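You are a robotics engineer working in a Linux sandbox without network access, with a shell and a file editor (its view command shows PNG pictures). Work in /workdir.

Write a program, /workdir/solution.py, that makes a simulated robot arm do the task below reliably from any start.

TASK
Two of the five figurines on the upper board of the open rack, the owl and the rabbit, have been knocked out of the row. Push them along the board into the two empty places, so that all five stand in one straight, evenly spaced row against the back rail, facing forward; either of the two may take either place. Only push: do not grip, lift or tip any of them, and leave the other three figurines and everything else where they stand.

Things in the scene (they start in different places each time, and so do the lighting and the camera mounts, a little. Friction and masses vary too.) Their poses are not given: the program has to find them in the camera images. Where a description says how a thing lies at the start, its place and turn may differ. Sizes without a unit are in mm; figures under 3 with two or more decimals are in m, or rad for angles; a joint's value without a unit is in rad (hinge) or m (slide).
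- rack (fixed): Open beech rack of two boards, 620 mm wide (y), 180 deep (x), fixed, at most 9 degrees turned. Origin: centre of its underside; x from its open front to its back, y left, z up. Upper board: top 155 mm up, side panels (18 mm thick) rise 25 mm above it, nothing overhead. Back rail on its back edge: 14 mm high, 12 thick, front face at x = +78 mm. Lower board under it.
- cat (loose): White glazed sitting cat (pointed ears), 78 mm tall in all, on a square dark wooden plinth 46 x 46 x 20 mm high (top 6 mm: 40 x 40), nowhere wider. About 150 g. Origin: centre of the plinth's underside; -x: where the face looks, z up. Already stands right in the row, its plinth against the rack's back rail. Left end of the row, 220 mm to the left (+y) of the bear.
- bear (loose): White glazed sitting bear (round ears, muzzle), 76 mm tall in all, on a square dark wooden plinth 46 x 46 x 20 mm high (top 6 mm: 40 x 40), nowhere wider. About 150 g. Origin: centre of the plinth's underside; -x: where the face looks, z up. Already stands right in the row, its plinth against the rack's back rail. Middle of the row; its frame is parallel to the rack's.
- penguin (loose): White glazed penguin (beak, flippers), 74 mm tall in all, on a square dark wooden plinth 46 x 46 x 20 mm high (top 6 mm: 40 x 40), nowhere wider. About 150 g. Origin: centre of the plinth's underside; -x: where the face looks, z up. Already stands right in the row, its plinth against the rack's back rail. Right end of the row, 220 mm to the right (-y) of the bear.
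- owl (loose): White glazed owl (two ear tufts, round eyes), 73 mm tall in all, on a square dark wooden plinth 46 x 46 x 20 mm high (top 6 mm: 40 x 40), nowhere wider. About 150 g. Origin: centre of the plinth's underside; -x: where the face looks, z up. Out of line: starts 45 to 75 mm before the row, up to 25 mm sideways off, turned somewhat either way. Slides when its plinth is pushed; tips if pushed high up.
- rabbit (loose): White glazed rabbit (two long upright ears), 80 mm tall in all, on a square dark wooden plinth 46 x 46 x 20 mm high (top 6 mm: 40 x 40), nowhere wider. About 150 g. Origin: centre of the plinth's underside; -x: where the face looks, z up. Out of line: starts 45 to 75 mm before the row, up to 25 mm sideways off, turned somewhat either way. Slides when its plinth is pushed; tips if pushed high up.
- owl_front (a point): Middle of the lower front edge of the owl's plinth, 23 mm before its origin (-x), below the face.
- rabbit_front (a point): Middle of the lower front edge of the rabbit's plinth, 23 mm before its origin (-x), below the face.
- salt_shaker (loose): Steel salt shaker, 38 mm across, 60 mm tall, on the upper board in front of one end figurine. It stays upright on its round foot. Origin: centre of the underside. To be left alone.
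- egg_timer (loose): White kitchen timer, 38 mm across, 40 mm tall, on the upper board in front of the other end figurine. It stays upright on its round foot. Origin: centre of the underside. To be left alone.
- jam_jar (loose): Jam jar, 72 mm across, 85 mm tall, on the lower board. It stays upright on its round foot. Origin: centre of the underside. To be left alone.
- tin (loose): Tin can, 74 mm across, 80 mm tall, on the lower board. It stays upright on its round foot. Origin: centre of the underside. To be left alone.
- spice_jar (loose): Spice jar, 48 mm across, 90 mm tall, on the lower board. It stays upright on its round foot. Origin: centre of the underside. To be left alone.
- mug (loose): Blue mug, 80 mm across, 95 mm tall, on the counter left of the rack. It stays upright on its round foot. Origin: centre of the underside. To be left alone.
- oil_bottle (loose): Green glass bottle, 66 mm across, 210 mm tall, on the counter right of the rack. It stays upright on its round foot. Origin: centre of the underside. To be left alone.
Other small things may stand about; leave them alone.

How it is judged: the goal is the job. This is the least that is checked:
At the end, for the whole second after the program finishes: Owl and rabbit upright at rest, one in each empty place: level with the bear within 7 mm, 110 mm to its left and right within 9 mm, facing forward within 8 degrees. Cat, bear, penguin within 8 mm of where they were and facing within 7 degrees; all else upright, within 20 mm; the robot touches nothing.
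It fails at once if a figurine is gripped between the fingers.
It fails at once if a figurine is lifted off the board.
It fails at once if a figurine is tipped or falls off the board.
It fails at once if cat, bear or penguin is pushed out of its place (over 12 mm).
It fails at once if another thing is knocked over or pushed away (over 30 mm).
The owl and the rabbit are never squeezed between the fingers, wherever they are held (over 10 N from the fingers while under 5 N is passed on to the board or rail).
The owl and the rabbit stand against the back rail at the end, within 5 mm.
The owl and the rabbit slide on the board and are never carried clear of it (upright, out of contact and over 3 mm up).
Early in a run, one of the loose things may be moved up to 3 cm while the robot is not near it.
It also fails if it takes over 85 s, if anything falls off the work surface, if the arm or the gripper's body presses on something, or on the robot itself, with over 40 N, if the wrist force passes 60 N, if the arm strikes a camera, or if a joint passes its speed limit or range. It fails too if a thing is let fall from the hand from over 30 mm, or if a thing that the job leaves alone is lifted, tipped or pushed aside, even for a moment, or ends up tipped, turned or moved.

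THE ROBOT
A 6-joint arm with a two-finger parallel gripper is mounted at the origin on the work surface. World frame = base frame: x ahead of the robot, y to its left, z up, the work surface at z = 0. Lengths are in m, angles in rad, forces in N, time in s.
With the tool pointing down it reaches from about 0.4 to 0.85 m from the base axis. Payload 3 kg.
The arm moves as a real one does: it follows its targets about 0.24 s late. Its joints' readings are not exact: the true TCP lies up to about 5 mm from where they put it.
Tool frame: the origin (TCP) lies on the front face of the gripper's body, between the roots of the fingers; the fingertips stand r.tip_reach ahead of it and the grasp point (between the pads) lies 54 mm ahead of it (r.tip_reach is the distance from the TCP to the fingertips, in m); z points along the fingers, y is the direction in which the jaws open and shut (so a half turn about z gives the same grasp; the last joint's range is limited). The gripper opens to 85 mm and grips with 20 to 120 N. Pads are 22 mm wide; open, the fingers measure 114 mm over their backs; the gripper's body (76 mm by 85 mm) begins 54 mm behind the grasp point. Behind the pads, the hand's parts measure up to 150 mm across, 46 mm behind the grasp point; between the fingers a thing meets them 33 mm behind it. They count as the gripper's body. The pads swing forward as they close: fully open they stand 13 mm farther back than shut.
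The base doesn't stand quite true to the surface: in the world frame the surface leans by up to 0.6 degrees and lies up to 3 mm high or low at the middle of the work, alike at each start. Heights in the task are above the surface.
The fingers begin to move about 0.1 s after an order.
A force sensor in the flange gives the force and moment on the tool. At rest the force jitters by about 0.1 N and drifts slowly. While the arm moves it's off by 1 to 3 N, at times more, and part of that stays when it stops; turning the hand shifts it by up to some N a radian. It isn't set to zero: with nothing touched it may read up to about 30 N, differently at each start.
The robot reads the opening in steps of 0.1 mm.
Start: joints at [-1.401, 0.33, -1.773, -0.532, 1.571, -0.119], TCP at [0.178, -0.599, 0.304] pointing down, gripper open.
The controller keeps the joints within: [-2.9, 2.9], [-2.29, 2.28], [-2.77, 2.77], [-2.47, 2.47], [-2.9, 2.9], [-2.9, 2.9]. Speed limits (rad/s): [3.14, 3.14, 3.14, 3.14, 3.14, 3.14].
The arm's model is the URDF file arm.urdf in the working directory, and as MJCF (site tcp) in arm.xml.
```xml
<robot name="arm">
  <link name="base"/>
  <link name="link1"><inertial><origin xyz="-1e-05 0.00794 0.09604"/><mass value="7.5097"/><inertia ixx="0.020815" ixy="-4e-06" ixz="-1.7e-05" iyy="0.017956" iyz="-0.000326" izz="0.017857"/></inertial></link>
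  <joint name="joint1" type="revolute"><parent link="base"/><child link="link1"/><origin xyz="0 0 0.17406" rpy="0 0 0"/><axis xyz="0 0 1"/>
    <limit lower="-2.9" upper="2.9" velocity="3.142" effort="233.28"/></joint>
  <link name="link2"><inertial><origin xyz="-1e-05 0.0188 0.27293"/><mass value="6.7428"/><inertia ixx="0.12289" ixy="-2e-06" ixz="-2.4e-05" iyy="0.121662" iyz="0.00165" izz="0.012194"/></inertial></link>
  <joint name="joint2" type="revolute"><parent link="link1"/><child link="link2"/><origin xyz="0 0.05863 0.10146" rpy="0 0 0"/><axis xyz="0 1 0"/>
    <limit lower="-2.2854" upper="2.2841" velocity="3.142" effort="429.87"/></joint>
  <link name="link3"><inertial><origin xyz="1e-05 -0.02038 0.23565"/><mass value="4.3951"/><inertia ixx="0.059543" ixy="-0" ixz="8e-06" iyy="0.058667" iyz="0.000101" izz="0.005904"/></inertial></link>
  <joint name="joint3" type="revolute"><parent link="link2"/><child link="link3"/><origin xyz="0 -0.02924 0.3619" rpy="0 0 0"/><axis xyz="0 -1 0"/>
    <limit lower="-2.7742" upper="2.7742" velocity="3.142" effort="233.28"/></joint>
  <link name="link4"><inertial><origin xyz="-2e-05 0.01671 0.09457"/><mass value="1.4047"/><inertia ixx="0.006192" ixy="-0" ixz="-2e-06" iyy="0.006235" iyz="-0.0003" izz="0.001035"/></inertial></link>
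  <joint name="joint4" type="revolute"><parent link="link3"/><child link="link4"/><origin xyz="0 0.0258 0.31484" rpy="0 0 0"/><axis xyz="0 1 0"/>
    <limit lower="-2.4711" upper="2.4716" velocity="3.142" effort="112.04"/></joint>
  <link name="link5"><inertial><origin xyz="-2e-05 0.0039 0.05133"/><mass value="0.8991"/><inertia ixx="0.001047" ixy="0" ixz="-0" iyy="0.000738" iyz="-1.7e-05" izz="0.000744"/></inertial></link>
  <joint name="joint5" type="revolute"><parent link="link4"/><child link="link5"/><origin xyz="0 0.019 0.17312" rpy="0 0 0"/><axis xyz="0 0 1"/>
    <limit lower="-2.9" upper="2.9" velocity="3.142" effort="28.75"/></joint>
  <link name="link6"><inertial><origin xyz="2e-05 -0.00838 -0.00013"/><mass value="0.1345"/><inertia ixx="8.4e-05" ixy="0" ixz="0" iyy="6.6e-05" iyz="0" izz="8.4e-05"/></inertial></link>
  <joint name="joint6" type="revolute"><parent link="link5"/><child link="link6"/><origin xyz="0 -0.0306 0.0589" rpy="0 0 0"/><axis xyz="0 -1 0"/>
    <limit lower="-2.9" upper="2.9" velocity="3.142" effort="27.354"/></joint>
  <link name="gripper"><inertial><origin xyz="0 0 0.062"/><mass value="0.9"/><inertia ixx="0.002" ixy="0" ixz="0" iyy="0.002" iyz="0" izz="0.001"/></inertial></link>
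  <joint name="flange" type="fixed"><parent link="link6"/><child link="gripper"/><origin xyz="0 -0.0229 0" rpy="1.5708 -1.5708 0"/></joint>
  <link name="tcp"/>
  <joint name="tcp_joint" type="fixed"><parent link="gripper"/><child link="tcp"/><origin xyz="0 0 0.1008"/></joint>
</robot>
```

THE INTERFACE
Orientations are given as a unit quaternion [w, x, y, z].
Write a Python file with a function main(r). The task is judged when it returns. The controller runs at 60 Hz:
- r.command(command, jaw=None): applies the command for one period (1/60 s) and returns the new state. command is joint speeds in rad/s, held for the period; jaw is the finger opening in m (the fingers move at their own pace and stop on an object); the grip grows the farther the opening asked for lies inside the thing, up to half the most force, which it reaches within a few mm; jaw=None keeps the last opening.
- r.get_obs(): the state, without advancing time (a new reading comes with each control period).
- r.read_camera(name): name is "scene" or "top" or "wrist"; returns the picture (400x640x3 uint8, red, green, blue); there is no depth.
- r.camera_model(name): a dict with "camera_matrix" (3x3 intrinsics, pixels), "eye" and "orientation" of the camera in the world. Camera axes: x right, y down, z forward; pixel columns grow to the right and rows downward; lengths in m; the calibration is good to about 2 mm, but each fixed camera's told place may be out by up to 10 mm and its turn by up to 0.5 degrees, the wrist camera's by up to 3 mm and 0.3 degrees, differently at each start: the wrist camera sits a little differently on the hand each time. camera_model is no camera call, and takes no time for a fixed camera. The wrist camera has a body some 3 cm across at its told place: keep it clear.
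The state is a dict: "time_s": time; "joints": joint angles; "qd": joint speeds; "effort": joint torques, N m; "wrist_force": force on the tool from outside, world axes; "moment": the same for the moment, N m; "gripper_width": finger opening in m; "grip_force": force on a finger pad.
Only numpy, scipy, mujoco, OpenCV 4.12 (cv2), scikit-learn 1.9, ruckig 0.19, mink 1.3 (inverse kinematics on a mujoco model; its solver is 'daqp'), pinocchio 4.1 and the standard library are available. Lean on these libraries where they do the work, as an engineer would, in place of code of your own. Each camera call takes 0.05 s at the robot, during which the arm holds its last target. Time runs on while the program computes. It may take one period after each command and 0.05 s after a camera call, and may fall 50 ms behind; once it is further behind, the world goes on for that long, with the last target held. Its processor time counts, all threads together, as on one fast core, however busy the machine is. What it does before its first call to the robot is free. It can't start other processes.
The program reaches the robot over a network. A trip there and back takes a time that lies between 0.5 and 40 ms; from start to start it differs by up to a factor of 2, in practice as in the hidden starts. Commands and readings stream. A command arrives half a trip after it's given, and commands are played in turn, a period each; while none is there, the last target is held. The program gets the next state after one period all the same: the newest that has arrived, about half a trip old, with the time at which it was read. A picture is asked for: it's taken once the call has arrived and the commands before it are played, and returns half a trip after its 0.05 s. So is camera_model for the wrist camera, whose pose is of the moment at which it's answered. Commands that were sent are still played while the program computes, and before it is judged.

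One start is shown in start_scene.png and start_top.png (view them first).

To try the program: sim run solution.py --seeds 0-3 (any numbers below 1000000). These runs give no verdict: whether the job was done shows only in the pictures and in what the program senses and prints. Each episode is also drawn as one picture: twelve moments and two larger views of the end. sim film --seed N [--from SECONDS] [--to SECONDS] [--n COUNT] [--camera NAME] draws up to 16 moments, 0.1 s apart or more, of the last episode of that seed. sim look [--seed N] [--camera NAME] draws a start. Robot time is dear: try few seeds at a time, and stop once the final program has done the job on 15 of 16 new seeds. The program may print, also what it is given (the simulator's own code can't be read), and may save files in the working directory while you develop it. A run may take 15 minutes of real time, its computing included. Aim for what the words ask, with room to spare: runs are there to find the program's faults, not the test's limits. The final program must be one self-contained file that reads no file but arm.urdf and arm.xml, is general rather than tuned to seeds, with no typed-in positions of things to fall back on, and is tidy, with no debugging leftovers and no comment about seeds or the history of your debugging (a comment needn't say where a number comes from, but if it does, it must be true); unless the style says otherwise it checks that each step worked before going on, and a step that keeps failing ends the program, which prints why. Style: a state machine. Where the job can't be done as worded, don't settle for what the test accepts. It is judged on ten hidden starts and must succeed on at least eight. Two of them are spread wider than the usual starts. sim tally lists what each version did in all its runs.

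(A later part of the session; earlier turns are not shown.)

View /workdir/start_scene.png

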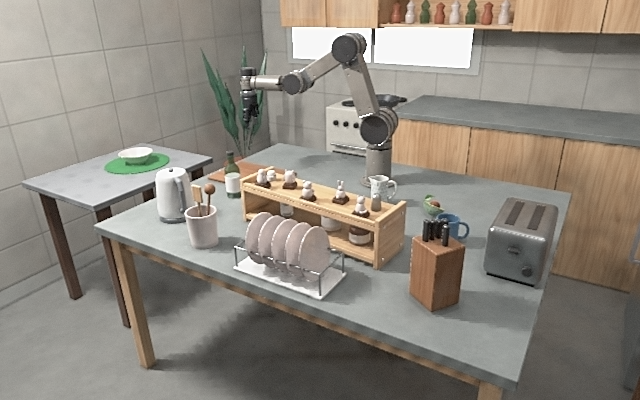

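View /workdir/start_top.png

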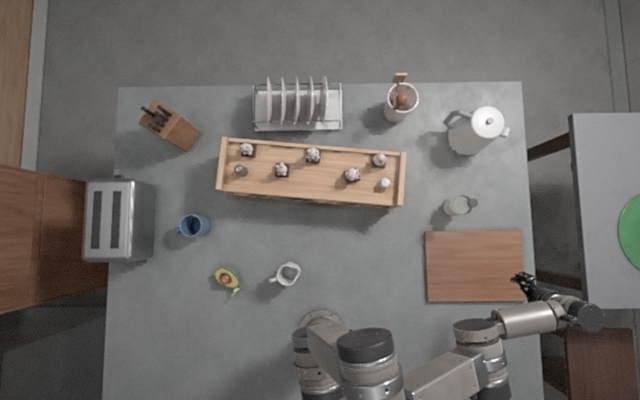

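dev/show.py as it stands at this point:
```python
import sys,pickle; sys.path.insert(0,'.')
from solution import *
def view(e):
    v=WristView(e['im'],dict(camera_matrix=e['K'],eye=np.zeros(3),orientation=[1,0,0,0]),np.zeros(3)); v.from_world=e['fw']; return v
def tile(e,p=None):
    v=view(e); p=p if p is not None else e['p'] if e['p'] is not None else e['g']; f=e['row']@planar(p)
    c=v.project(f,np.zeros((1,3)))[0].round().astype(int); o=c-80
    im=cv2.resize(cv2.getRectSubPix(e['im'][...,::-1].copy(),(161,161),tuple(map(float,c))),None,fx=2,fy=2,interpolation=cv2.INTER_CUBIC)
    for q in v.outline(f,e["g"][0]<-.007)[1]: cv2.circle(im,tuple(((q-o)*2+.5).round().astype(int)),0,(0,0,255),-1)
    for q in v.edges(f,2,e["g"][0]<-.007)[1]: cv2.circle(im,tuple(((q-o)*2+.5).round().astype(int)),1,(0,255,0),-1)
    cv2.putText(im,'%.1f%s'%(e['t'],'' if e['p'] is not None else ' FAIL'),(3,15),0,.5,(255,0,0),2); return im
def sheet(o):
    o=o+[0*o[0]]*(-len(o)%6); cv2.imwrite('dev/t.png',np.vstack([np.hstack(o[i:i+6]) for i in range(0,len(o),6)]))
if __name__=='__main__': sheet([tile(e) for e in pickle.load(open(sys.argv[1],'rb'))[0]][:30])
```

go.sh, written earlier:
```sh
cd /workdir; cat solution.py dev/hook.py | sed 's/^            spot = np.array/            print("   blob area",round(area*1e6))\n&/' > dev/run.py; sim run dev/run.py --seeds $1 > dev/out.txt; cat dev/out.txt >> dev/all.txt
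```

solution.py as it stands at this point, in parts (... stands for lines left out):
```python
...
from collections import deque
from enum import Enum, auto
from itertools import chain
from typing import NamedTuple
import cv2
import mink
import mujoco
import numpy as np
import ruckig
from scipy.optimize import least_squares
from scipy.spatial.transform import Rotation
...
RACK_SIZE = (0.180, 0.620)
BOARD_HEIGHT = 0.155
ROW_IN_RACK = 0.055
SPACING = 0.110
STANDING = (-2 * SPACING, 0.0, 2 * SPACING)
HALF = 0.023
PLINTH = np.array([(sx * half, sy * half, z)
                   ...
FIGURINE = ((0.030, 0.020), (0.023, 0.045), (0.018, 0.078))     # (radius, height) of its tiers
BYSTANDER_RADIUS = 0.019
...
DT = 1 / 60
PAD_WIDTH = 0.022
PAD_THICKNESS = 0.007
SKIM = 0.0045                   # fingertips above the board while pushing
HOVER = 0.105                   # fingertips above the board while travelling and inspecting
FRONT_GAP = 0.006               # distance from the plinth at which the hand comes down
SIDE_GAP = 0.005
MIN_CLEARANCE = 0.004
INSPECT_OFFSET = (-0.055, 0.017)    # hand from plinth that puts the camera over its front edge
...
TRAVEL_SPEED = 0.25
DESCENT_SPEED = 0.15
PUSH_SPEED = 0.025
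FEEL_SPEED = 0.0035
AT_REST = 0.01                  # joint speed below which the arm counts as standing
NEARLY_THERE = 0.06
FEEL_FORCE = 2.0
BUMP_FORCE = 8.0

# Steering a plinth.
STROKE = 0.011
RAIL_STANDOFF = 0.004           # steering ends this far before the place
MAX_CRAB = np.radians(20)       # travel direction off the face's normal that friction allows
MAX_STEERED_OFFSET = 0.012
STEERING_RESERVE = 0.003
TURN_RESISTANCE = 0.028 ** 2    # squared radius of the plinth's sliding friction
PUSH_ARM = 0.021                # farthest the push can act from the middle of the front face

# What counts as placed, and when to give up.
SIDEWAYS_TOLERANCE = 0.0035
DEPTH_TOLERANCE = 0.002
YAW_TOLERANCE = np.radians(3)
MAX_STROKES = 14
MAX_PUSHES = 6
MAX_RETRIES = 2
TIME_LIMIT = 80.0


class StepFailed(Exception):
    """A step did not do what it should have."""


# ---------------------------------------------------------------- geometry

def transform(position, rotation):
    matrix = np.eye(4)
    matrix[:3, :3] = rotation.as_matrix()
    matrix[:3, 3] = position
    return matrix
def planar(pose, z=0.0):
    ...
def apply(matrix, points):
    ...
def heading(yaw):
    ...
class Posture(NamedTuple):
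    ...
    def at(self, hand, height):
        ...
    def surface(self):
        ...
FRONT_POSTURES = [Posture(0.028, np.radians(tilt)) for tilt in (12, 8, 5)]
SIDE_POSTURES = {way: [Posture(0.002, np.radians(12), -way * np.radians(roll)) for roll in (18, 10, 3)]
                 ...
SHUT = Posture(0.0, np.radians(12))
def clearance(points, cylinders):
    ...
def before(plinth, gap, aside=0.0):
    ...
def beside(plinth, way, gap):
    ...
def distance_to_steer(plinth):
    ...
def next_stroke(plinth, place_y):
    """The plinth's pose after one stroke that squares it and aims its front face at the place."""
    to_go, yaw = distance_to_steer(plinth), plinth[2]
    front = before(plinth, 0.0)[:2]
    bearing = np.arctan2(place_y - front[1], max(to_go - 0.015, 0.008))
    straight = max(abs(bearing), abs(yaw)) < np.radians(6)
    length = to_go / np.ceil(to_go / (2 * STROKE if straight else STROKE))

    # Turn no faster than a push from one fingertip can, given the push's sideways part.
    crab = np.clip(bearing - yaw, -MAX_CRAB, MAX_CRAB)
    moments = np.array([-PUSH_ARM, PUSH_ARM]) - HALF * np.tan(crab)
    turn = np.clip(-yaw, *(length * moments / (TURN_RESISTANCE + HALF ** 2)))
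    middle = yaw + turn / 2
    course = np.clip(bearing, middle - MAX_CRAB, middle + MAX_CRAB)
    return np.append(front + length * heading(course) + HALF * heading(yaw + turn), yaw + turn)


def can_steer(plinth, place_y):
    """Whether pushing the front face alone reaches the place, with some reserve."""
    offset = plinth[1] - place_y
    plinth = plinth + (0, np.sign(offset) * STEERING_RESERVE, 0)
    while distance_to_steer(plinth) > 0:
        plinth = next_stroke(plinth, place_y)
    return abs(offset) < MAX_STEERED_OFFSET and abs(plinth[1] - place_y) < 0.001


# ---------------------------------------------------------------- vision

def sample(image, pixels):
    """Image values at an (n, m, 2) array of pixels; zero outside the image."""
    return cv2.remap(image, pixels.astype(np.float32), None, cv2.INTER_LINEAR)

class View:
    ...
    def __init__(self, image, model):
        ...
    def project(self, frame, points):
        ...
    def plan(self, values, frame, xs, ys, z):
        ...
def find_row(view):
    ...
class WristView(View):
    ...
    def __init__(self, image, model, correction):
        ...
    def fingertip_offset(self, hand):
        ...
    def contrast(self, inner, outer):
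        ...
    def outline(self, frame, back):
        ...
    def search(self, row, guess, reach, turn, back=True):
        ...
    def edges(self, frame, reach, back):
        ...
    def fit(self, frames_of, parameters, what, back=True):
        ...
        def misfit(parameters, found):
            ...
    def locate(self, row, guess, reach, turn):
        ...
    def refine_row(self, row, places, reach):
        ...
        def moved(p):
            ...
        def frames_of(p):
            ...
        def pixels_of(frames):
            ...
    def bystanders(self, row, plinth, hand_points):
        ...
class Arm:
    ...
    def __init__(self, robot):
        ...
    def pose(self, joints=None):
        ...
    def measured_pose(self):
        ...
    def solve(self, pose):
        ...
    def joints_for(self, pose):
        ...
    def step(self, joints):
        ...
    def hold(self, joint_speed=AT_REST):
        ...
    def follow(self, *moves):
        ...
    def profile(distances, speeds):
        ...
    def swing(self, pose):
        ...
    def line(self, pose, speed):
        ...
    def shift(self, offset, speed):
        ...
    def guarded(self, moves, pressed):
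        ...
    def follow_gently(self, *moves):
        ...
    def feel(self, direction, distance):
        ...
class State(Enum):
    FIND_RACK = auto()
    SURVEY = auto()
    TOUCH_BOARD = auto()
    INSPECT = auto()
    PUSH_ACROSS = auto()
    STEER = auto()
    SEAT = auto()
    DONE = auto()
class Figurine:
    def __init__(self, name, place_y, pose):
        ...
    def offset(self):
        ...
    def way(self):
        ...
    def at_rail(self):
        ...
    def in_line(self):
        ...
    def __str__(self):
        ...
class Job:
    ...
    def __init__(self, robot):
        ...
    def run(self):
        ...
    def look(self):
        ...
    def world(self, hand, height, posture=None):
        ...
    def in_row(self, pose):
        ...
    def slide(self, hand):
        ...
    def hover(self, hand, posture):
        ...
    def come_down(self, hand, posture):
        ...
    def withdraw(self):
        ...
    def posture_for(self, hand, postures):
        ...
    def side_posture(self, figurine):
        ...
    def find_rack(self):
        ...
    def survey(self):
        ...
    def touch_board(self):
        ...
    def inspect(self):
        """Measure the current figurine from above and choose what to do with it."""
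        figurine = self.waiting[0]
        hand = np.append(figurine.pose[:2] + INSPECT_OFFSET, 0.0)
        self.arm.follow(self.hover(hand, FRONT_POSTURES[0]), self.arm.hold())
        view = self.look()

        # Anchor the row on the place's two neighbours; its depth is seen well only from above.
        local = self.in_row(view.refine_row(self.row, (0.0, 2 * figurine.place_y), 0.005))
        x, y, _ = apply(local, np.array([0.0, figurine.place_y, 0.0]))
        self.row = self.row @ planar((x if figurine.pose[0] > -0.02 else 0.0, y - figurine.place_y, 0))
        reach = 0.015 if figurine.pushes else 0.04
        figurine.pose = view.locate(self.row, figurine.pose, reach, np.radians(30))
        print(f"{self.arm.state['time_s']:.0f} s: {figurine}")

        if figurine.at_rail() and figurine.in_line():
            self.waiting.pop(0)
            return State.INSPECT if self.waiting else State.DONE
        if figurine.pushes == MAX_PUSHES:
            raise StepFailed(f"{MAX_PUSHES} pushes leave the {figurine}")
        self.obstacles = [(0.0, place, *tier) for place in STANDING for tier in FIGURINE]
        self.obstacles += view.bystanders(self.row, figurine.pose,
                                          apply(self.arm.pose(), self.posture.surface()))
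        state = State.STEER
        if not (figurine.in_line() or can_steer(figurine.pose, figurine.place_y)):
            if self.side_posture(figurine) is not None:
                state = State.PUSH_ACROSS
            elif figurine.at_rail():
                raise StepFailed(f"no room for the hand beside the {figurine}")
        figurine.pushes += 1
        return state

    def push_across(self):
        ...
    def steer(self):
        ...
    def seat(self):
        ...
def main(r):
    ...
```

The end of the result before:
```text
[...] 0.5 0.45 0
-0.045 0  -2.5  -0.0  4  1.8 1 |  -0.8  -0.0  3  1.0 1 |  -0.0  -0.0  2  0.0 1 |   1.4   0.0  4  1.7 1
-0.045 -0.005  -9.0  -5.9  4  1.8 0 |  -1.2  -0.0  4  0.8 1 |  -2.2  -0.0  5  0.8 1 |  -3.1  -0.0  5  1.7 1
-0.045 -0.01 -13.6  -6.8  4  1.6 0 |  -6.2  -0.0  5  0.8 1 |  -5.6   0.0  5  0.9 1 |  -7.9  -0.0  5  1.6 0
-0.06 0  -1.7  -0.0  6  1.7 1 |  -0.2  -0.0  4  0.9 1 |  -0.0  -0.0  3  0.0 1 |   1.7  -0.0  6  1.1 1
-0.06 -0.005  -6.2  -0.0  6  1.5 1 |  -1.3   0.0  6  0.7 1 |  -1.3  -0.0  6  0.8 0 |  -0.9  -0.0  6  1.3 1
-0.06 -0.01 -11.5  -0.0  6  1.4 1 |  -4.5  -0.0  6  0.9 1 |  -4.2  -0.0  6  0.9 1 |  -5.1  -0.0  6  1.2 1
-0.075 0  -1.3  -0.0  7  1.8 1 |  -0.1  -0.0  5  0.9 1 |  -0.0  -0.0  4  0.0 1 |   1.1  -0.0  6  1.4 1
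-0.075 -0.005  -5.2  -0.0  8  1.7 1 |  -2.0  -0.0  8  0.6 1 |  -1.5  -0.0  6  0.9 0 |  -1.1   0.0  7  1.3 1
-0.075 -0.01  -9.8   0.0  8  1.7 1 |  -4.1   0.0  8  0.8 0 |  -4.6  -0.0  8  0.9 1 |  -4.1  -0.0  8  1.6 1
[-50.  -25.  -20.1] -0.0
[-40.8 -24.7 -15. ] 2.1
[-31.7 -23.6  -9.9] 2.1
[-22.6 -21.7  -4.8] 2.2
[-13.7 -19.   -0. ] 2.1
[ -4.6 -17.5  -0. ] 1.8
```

```bash
cd /workdir; python3 - <<'E'
s=open('solution.py').read()
def rep(a,b):
    global s
    assert s.count(a)>=1,a
    s=s.replace(a,b)
def between(a,b,new):
    global s
    i=s.index(a); j=s.index(b,i); s=s[:i]+new+s[j:]
rep("MAX_STEERED_OFFSET = 0.012\nSTEERING_RESERVE = 0.003\n","STEERING_SLOPE = 0.14           # sideways error per distance that steering is trusted with\n")
between("def can_steer","# ------------------------------",'''def can_steer(plinth, place_y):
    """Whether pushing the front face alone will do; squaring a turned plinth uses up room."""
    room = distance_to_steer(plinth) * (1 - abs(plinth[2]) / np.radians(45))
    return abs(plinth[1] - place_y) < max(STEERING_SLOPE * room, SIDEWAYS_TOLERANCE)


''')
rep("if not (figurine.in_line() or can_steer(figurine.pose, figurine.place_y)):","if not can_steer(figurine.pose, figurine.place_y):")
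between("    bearing = np.arctan2(place_y - front[1]","    # Turn no faster",'''    aside = place_y - front[1]
    straight = abs(aside) < 0.002 and abs(yaw) < np.radians(6)
    length = to_go / np.ceil(to_go / (2 * STROKE if straight else STROKE))
    bearing = np.arctan2(aside, max(to_go / 2, length))

''')
open('solution.py','w').write(s)
E
cat > dev/post.py <<'E'
import sys,re; sys.path.insert(0,'dev')
from show import *
np.set_printoptions(precision=1,suppress=True,linewidth=200)
class R:
    tip_reach=.0726
    def get_obs(s): return dict(joints=np.zeros(6),wrist_force=np.zeros(3))
a=Arm(R()); o=[]; S=Posture(.002,0).surface()
for seed,f in re.findall(r'seed (\d+): .*?(dev/r_\d+.pkl)',open('dev/out.txt').read(),re.S):
    rec,F=pickle.load(open(f,'rb')); row=rec[-1]['row']; cyl=[(0,y,*t) for y in STANDING for t in FIGURINE]
    H=np.array([np.linalg.inv(row)@a.pose(q) for q in F[::2,4:]]); t=F[::2,0]
    ok=(t>rec[2]['t'])&(H[:,2,3]<.09)
    low=[apply(h,np.array([[-.022,.007,0],[-.022,-.007,0]]))[:,2].min() for h in H[ok]]
    # sideways wander in descents
    dev=[]
    z=H[:,2,3]
    for i in np.where((z[:-1]>.08)&(z[1:]<=.08)&ok[1:])[0]:
        j=i+np.argmax(z[i:]<.0135); k=j+np.argmin(z[j:j+8]); d=(H[i:k,:2,3]-H[k,:2,3])@(H[k,:2,1][::-1]*(-1,1)); dev.append(1e3*d.max())
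    print(seed,'min clearance %.1f lowest tip %.1f'%(1e3*min(clearance(apply(h,S),cyl) for h in H[ok]),1e3*min(low)),'descent wander',np.array(dev),'j3 %.2f'%F[:,6].min())
    for e in rec[2:]:
        if e['reach']>.01 or e['p'] is None or len(sys.argv)>1: 
            im=tile(e); cv2.putText(im,seed,(250,15),0,.5,(0,0,255),2); o.append(im)
sheet(o[:36])
E
sh dev/go.sh 6-8; cat dev/out.txt; python3 dev/post.py
```

View /workdir/dev/t.png

```text
seed 6: ran (61.48 s, 0.7 s of it while the program computed)
  peaks (forces smoothed over 0.04 s; joint_speed as a share of its limit): {'wrist_N': 18.85, 'joint_speed': 0.49}
  printed:
       9.5 feel [-89.6  15.8  -1.3] corr [-1.3  3.3  0. ]
    12 s: left figurine 45.2 mm before its place, 16.5 mm left of it, turned 7.2 deg
       blob area 924
       posture [12. 18.] 16.4 [-86.  238.8  19.   60. ]
       posture [12. 18.] 16.4 [-86.  238.8  19.   60. ]
    20 s: left figurine 44.1 mm before its place, 1.2 mm left of it, turned 7.9 deg
       blob area 928
       posture [12.  0.] 52.6 [-85.7 238.3  19.   60. ]
    STEER failed, trying again: the outline of the figurine's plinth does not fit the picture.
    25 s: left figurine 44.1 mm before its place, 1.2 mm left of it, turned 7.5 deg
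       blob area 932
       posture [12.  0.] 52.0 [-87.  238.2  19.   60. ]
       27.4 seen [-44.  111.2   9.7] d [0.1 0.1 2.2] hand [-28.4   1.   10.2]
       29.6 seen [-33.6 110.1   1.1] d [0.2 1.1 0.2] hand [-23.   -1.    9.6]
       30.8 seen [-19.  111.    0.4] d [-0.2  1.   0.4] hand [-23.1  -0.9   9.6]
       34.5 feel [-22.2 110.3   9.6] corr [-0.5  2.4 -6. ]
    37 s: left figurine 0.1 mm before its place, 0.6 mm left of it, turned -0.3 deg
    38 s: right figurine 71.7 mm before its place, 17.2 mm left of it, turned -23.1 deg
       blob area 1348
       posture [12. 18.] 31.3 [ -90.8 -218.7   19.    60. ]
       posture [12. 18.] 31.3 [ -90.8 -218.7   19.    60. ]
    47 s: right figurine 68.9 mm before its place, 2.3 mm left of it, turned -16.7 deg
       blob area 1292
       posture [12.  0.] 57.3 [ -90.9 -221.    19.    60. ]
       49.3 seen [ -69.3 -107.9  -17.4] d [-0.4 -0.2 -0.7] hand [-27.9  -0.2  10.2]
       51.5 seen [ -57.8 -107.1   -7.9] d [ 0.2 -0.1 -0.1] hand [-23.   -0.1   9.6]
       52.8 seen [ -46.9 -106.4   -0.1] d [ 0.2 -0.1 -0.1] hand [-23.   -0.1   9.6]
       53.8 seen [ -36.4 -109.3    0.2] d [-0.1 -1.1  0.2] hand [-23.1  -0.    9.6]
       55.0 seen [ -20.2 -108.6    0. ] d [0.  1.4 0. ] hand [-23.    0.1   9.6]
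       57.8 feel [ -25.9 -110.     9.6] corr [-0.5  2.4 -6. ]
    60 s: right figurine 0.4 mm before its place, -0.1 mm left of it, turned -0.9 deg
    Done: both figurines stand in the row.
    dev/r_262346.pkl
seed 7: ran (57.36 s, 0.68 s of it while the program computed)
  peaks (forces smoothed over 0.04 s; joint_speed as a share of its limit): {'wrist_N': 9.43, 'joint_speed': 0.5}
  printed:
       9.2 feel [-89.6   2.3  -0.1] corr [-2.5  2.5  0. ]
    12 s: left figurine 60.2 mm before its place, 0.2 mm left of it, turned 25.9 deg
       blob area 964
       posture [12.  0.] 55.1 [-76.2 233.6  19.   60. ]
       14.7 seen [-60.7 109.9  25.5] d [-0.5 -0.3 -0.4] hand [-27.6  -0.4  10.2]
       16.8 seen [-50.5 110.5  18. ] d [0.2 0.3 0.2] hand [-23.1  -0.2   9.5]
       18.1 seen [-40.6 110.1  10.3] d [0.2 0.2 0.5] hand [-23.   -0.2   9.6]
       19.4 seen [-31.2 108.8   1.9] d [0.1 0.2 0.3] hand [-22.9  -0.3   9.6]
       20.6 seen [-17.8 110.3   0. ] d [-0.1  0.3  0. ] hand [-23.   -0.4   9.6]
       24.6 feel [-20.8 110.1   9.5] corr [-1.9  1.9 -4.7]
    27 s: left figurine 4.4 mm before its place, 1.1 mm left of it, turned 0.5 deg
       blob area 468
       posture [12.  0.] 40.8 [-73.7 234.8  19.   60. ]
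       31.8 feel [-22.5 111.    9.5] corr [-1.9  1.9 -4.7]
    34 s: left figurine -0.1 mm before its place, 1.0 mm left of it, turned -0.0 deg
    36 s: right figurine 54.3 mm before its place, 5.9 mm left of it, turned -15.1 deg
       blob area 1356
       posture [12. 18.] 26.6 [ -82.2 -219.    19.    60. ]
       posture [12. 18.] 26.6 [ -82.2 -219.    19.    60. ]
    44 s: right figurine 53.6 mm before its place, 1.6 mm left of it, turned -12.0 deg
       blob area 1320
       posture [12.  0.] 47.6 [ -82.7 -220.3   19.    60. ]
       46.2 seen [ -52.1 -108.2  -12.1] d [ 1.5  0.2 -0.1] hand [-29.6   0.2  10.2]
       48.5 seen [ -42.5 -106.7   -2. ] d [-0.1  0.3  0.8] hand [-22.6  -0.1   9.5]
       49.6 seen [ -33.4 -107.3    0.5] d [-0.3  0.6  0.5] hand [-22.6  -0.5   9.5]
       50.5 seen [ -24.1 -109.5    0.5] d [-0.4 -0.3  0.5] hand [-22.7  -0.6   9.5]
       53.6 feel [ -25.  -110.4    9.5] corr [-1.9  1.9 -4.7]
    56 s: right figurine -0.3 mm before its place, 0.4 mm left of it, turned -0.4 deg
    Done: both figurines stand in the row.
    dev/r_328218.pkl
seed 8: ran (58.15 s, 0.63 s of it while the program computed)
  peaks (forces smoothed over 0.04 s; joint_speed as a share of its limit): {'wrist_N': 11.19, 'joint_speed': 0.49}
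  printed:
       8.9 feel [-89.7   9.    0.1] corr [-3.   3.3  0. ]
    12 s: left figurine 68.7 mm before its place, 15.7 mm left of it, turned 21.4 deg
       blob area 1496
       posture [12. 18.] 24.4 [-81.  235.1  19.   40. ]
       posture [12. 18.] 24.4 [-81.  235.1  19.   40. ]
    19 s: left figurine 68.3 mm before its place, 0.5 mm left of it, turned 21.5 deg
       blob area 1568
       posture [12.  0.] 69.2 [-80.9 234.7  19.   40. ]
       22.0 seen [-69.  111.1  21.6] d [-0.6  0.6  0.2] hand [-28.1  -1.1  10. ]
       24.2 seen [-57.4 111.6  13.4] d [ 0.   1.2 -0.1] hand [-23.1  -1.3   9.5]
       25.5 seen [-46.  109.6   4.6] d [0.3 0.  0. ] hand [-23.1  -1.3   9.6]
       26.6 seen [-34.9 108.9   0.3] d [0.6 0.  0.3] hand [-23.1  -1.2  10.1]
       27.9 seen [-19.3 110.1  -0. ] d [ 0.2  0.1 -0. ] hand [-23.2  -1.2   9.6]
       31.6 feel [-22.1 109.8   9.5] corr [-2.4  2.6 -4.6]
    34 s: left figurine -0.6 mm before its place, -0.5 mm left of it, turned 0.1 deg
    36 s: right figurine 59.2 mm before its place, 5.3 mm left of it, turned -13.2 deg
       blob area 960
       posture [12.  0.] 66.0 [ -85.1 -239.1   19.    60. ]
       38.1 seen [ -59.7 -104.3  -12.7] d [-0.5  0.3  0.5] hand [-27.6   0.3  10.3]
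       40.3 seen [ -50.2 -102.8   -2.8] d [0.3 1.  0.1] hand [-23.   -1.1   9.6]
       41.4 seen [ -41.4 -104.8   -0. ] d [ 0.1 -0.  -0. ] hand [-23.1  -1.1   9.6]
       42.5 seen [ -32.1 -108.    -0.9] d [ 0.3 -0.7 -0.9] hand [-23.3  -1.3   9.6]
       43.4 seen [ -22.7 -108.6    0.2] d [0.1 0.6 0.2] hand [-23.1  -1.1   9.6]
       46.7 feel [ -24.5 -110.2    9.7] corr [-2.4  2.6 -4.6]
    49 s: right figurine -0.5 mm before its place, 3.9 mm left of it, turned -0.1 deg
       blob area 996
       posture [12. 18.] 7.8 [ -81.8 -240.    19.    60. ]
       posture [12. 18.] 7.8 [ -81.8 -240.    19.    60. ]
    57 s: right figurine -0.3 mm before its place, 3.4 mm left of it, turned -0.6 deg
    Done: both figurines stand in the row.
    dev/r_197172.pkl
seed 6 drawn, picture: /workdir/pics/film_18_6.png
seed 7 drawn, picture: /workdir/pics/film_18_7.png
seed 8 drawn, picture: /workdir/pics/film_18_8.png
3 run
6 min clearance 15.1 lowest tip 1.6 descent wander [-0.   2.4  2.4  0.1  3.3] j3 -2.37
7 min clearance 24.7 lowest tip 2.3 descent wander [3.4 3.2 0.6 3.8] j3 -2.70
8 min clearance 7.9 lowest tip 2.1 descent wander [1.6 2.1 3.1 1.5] j3 -2.55
```

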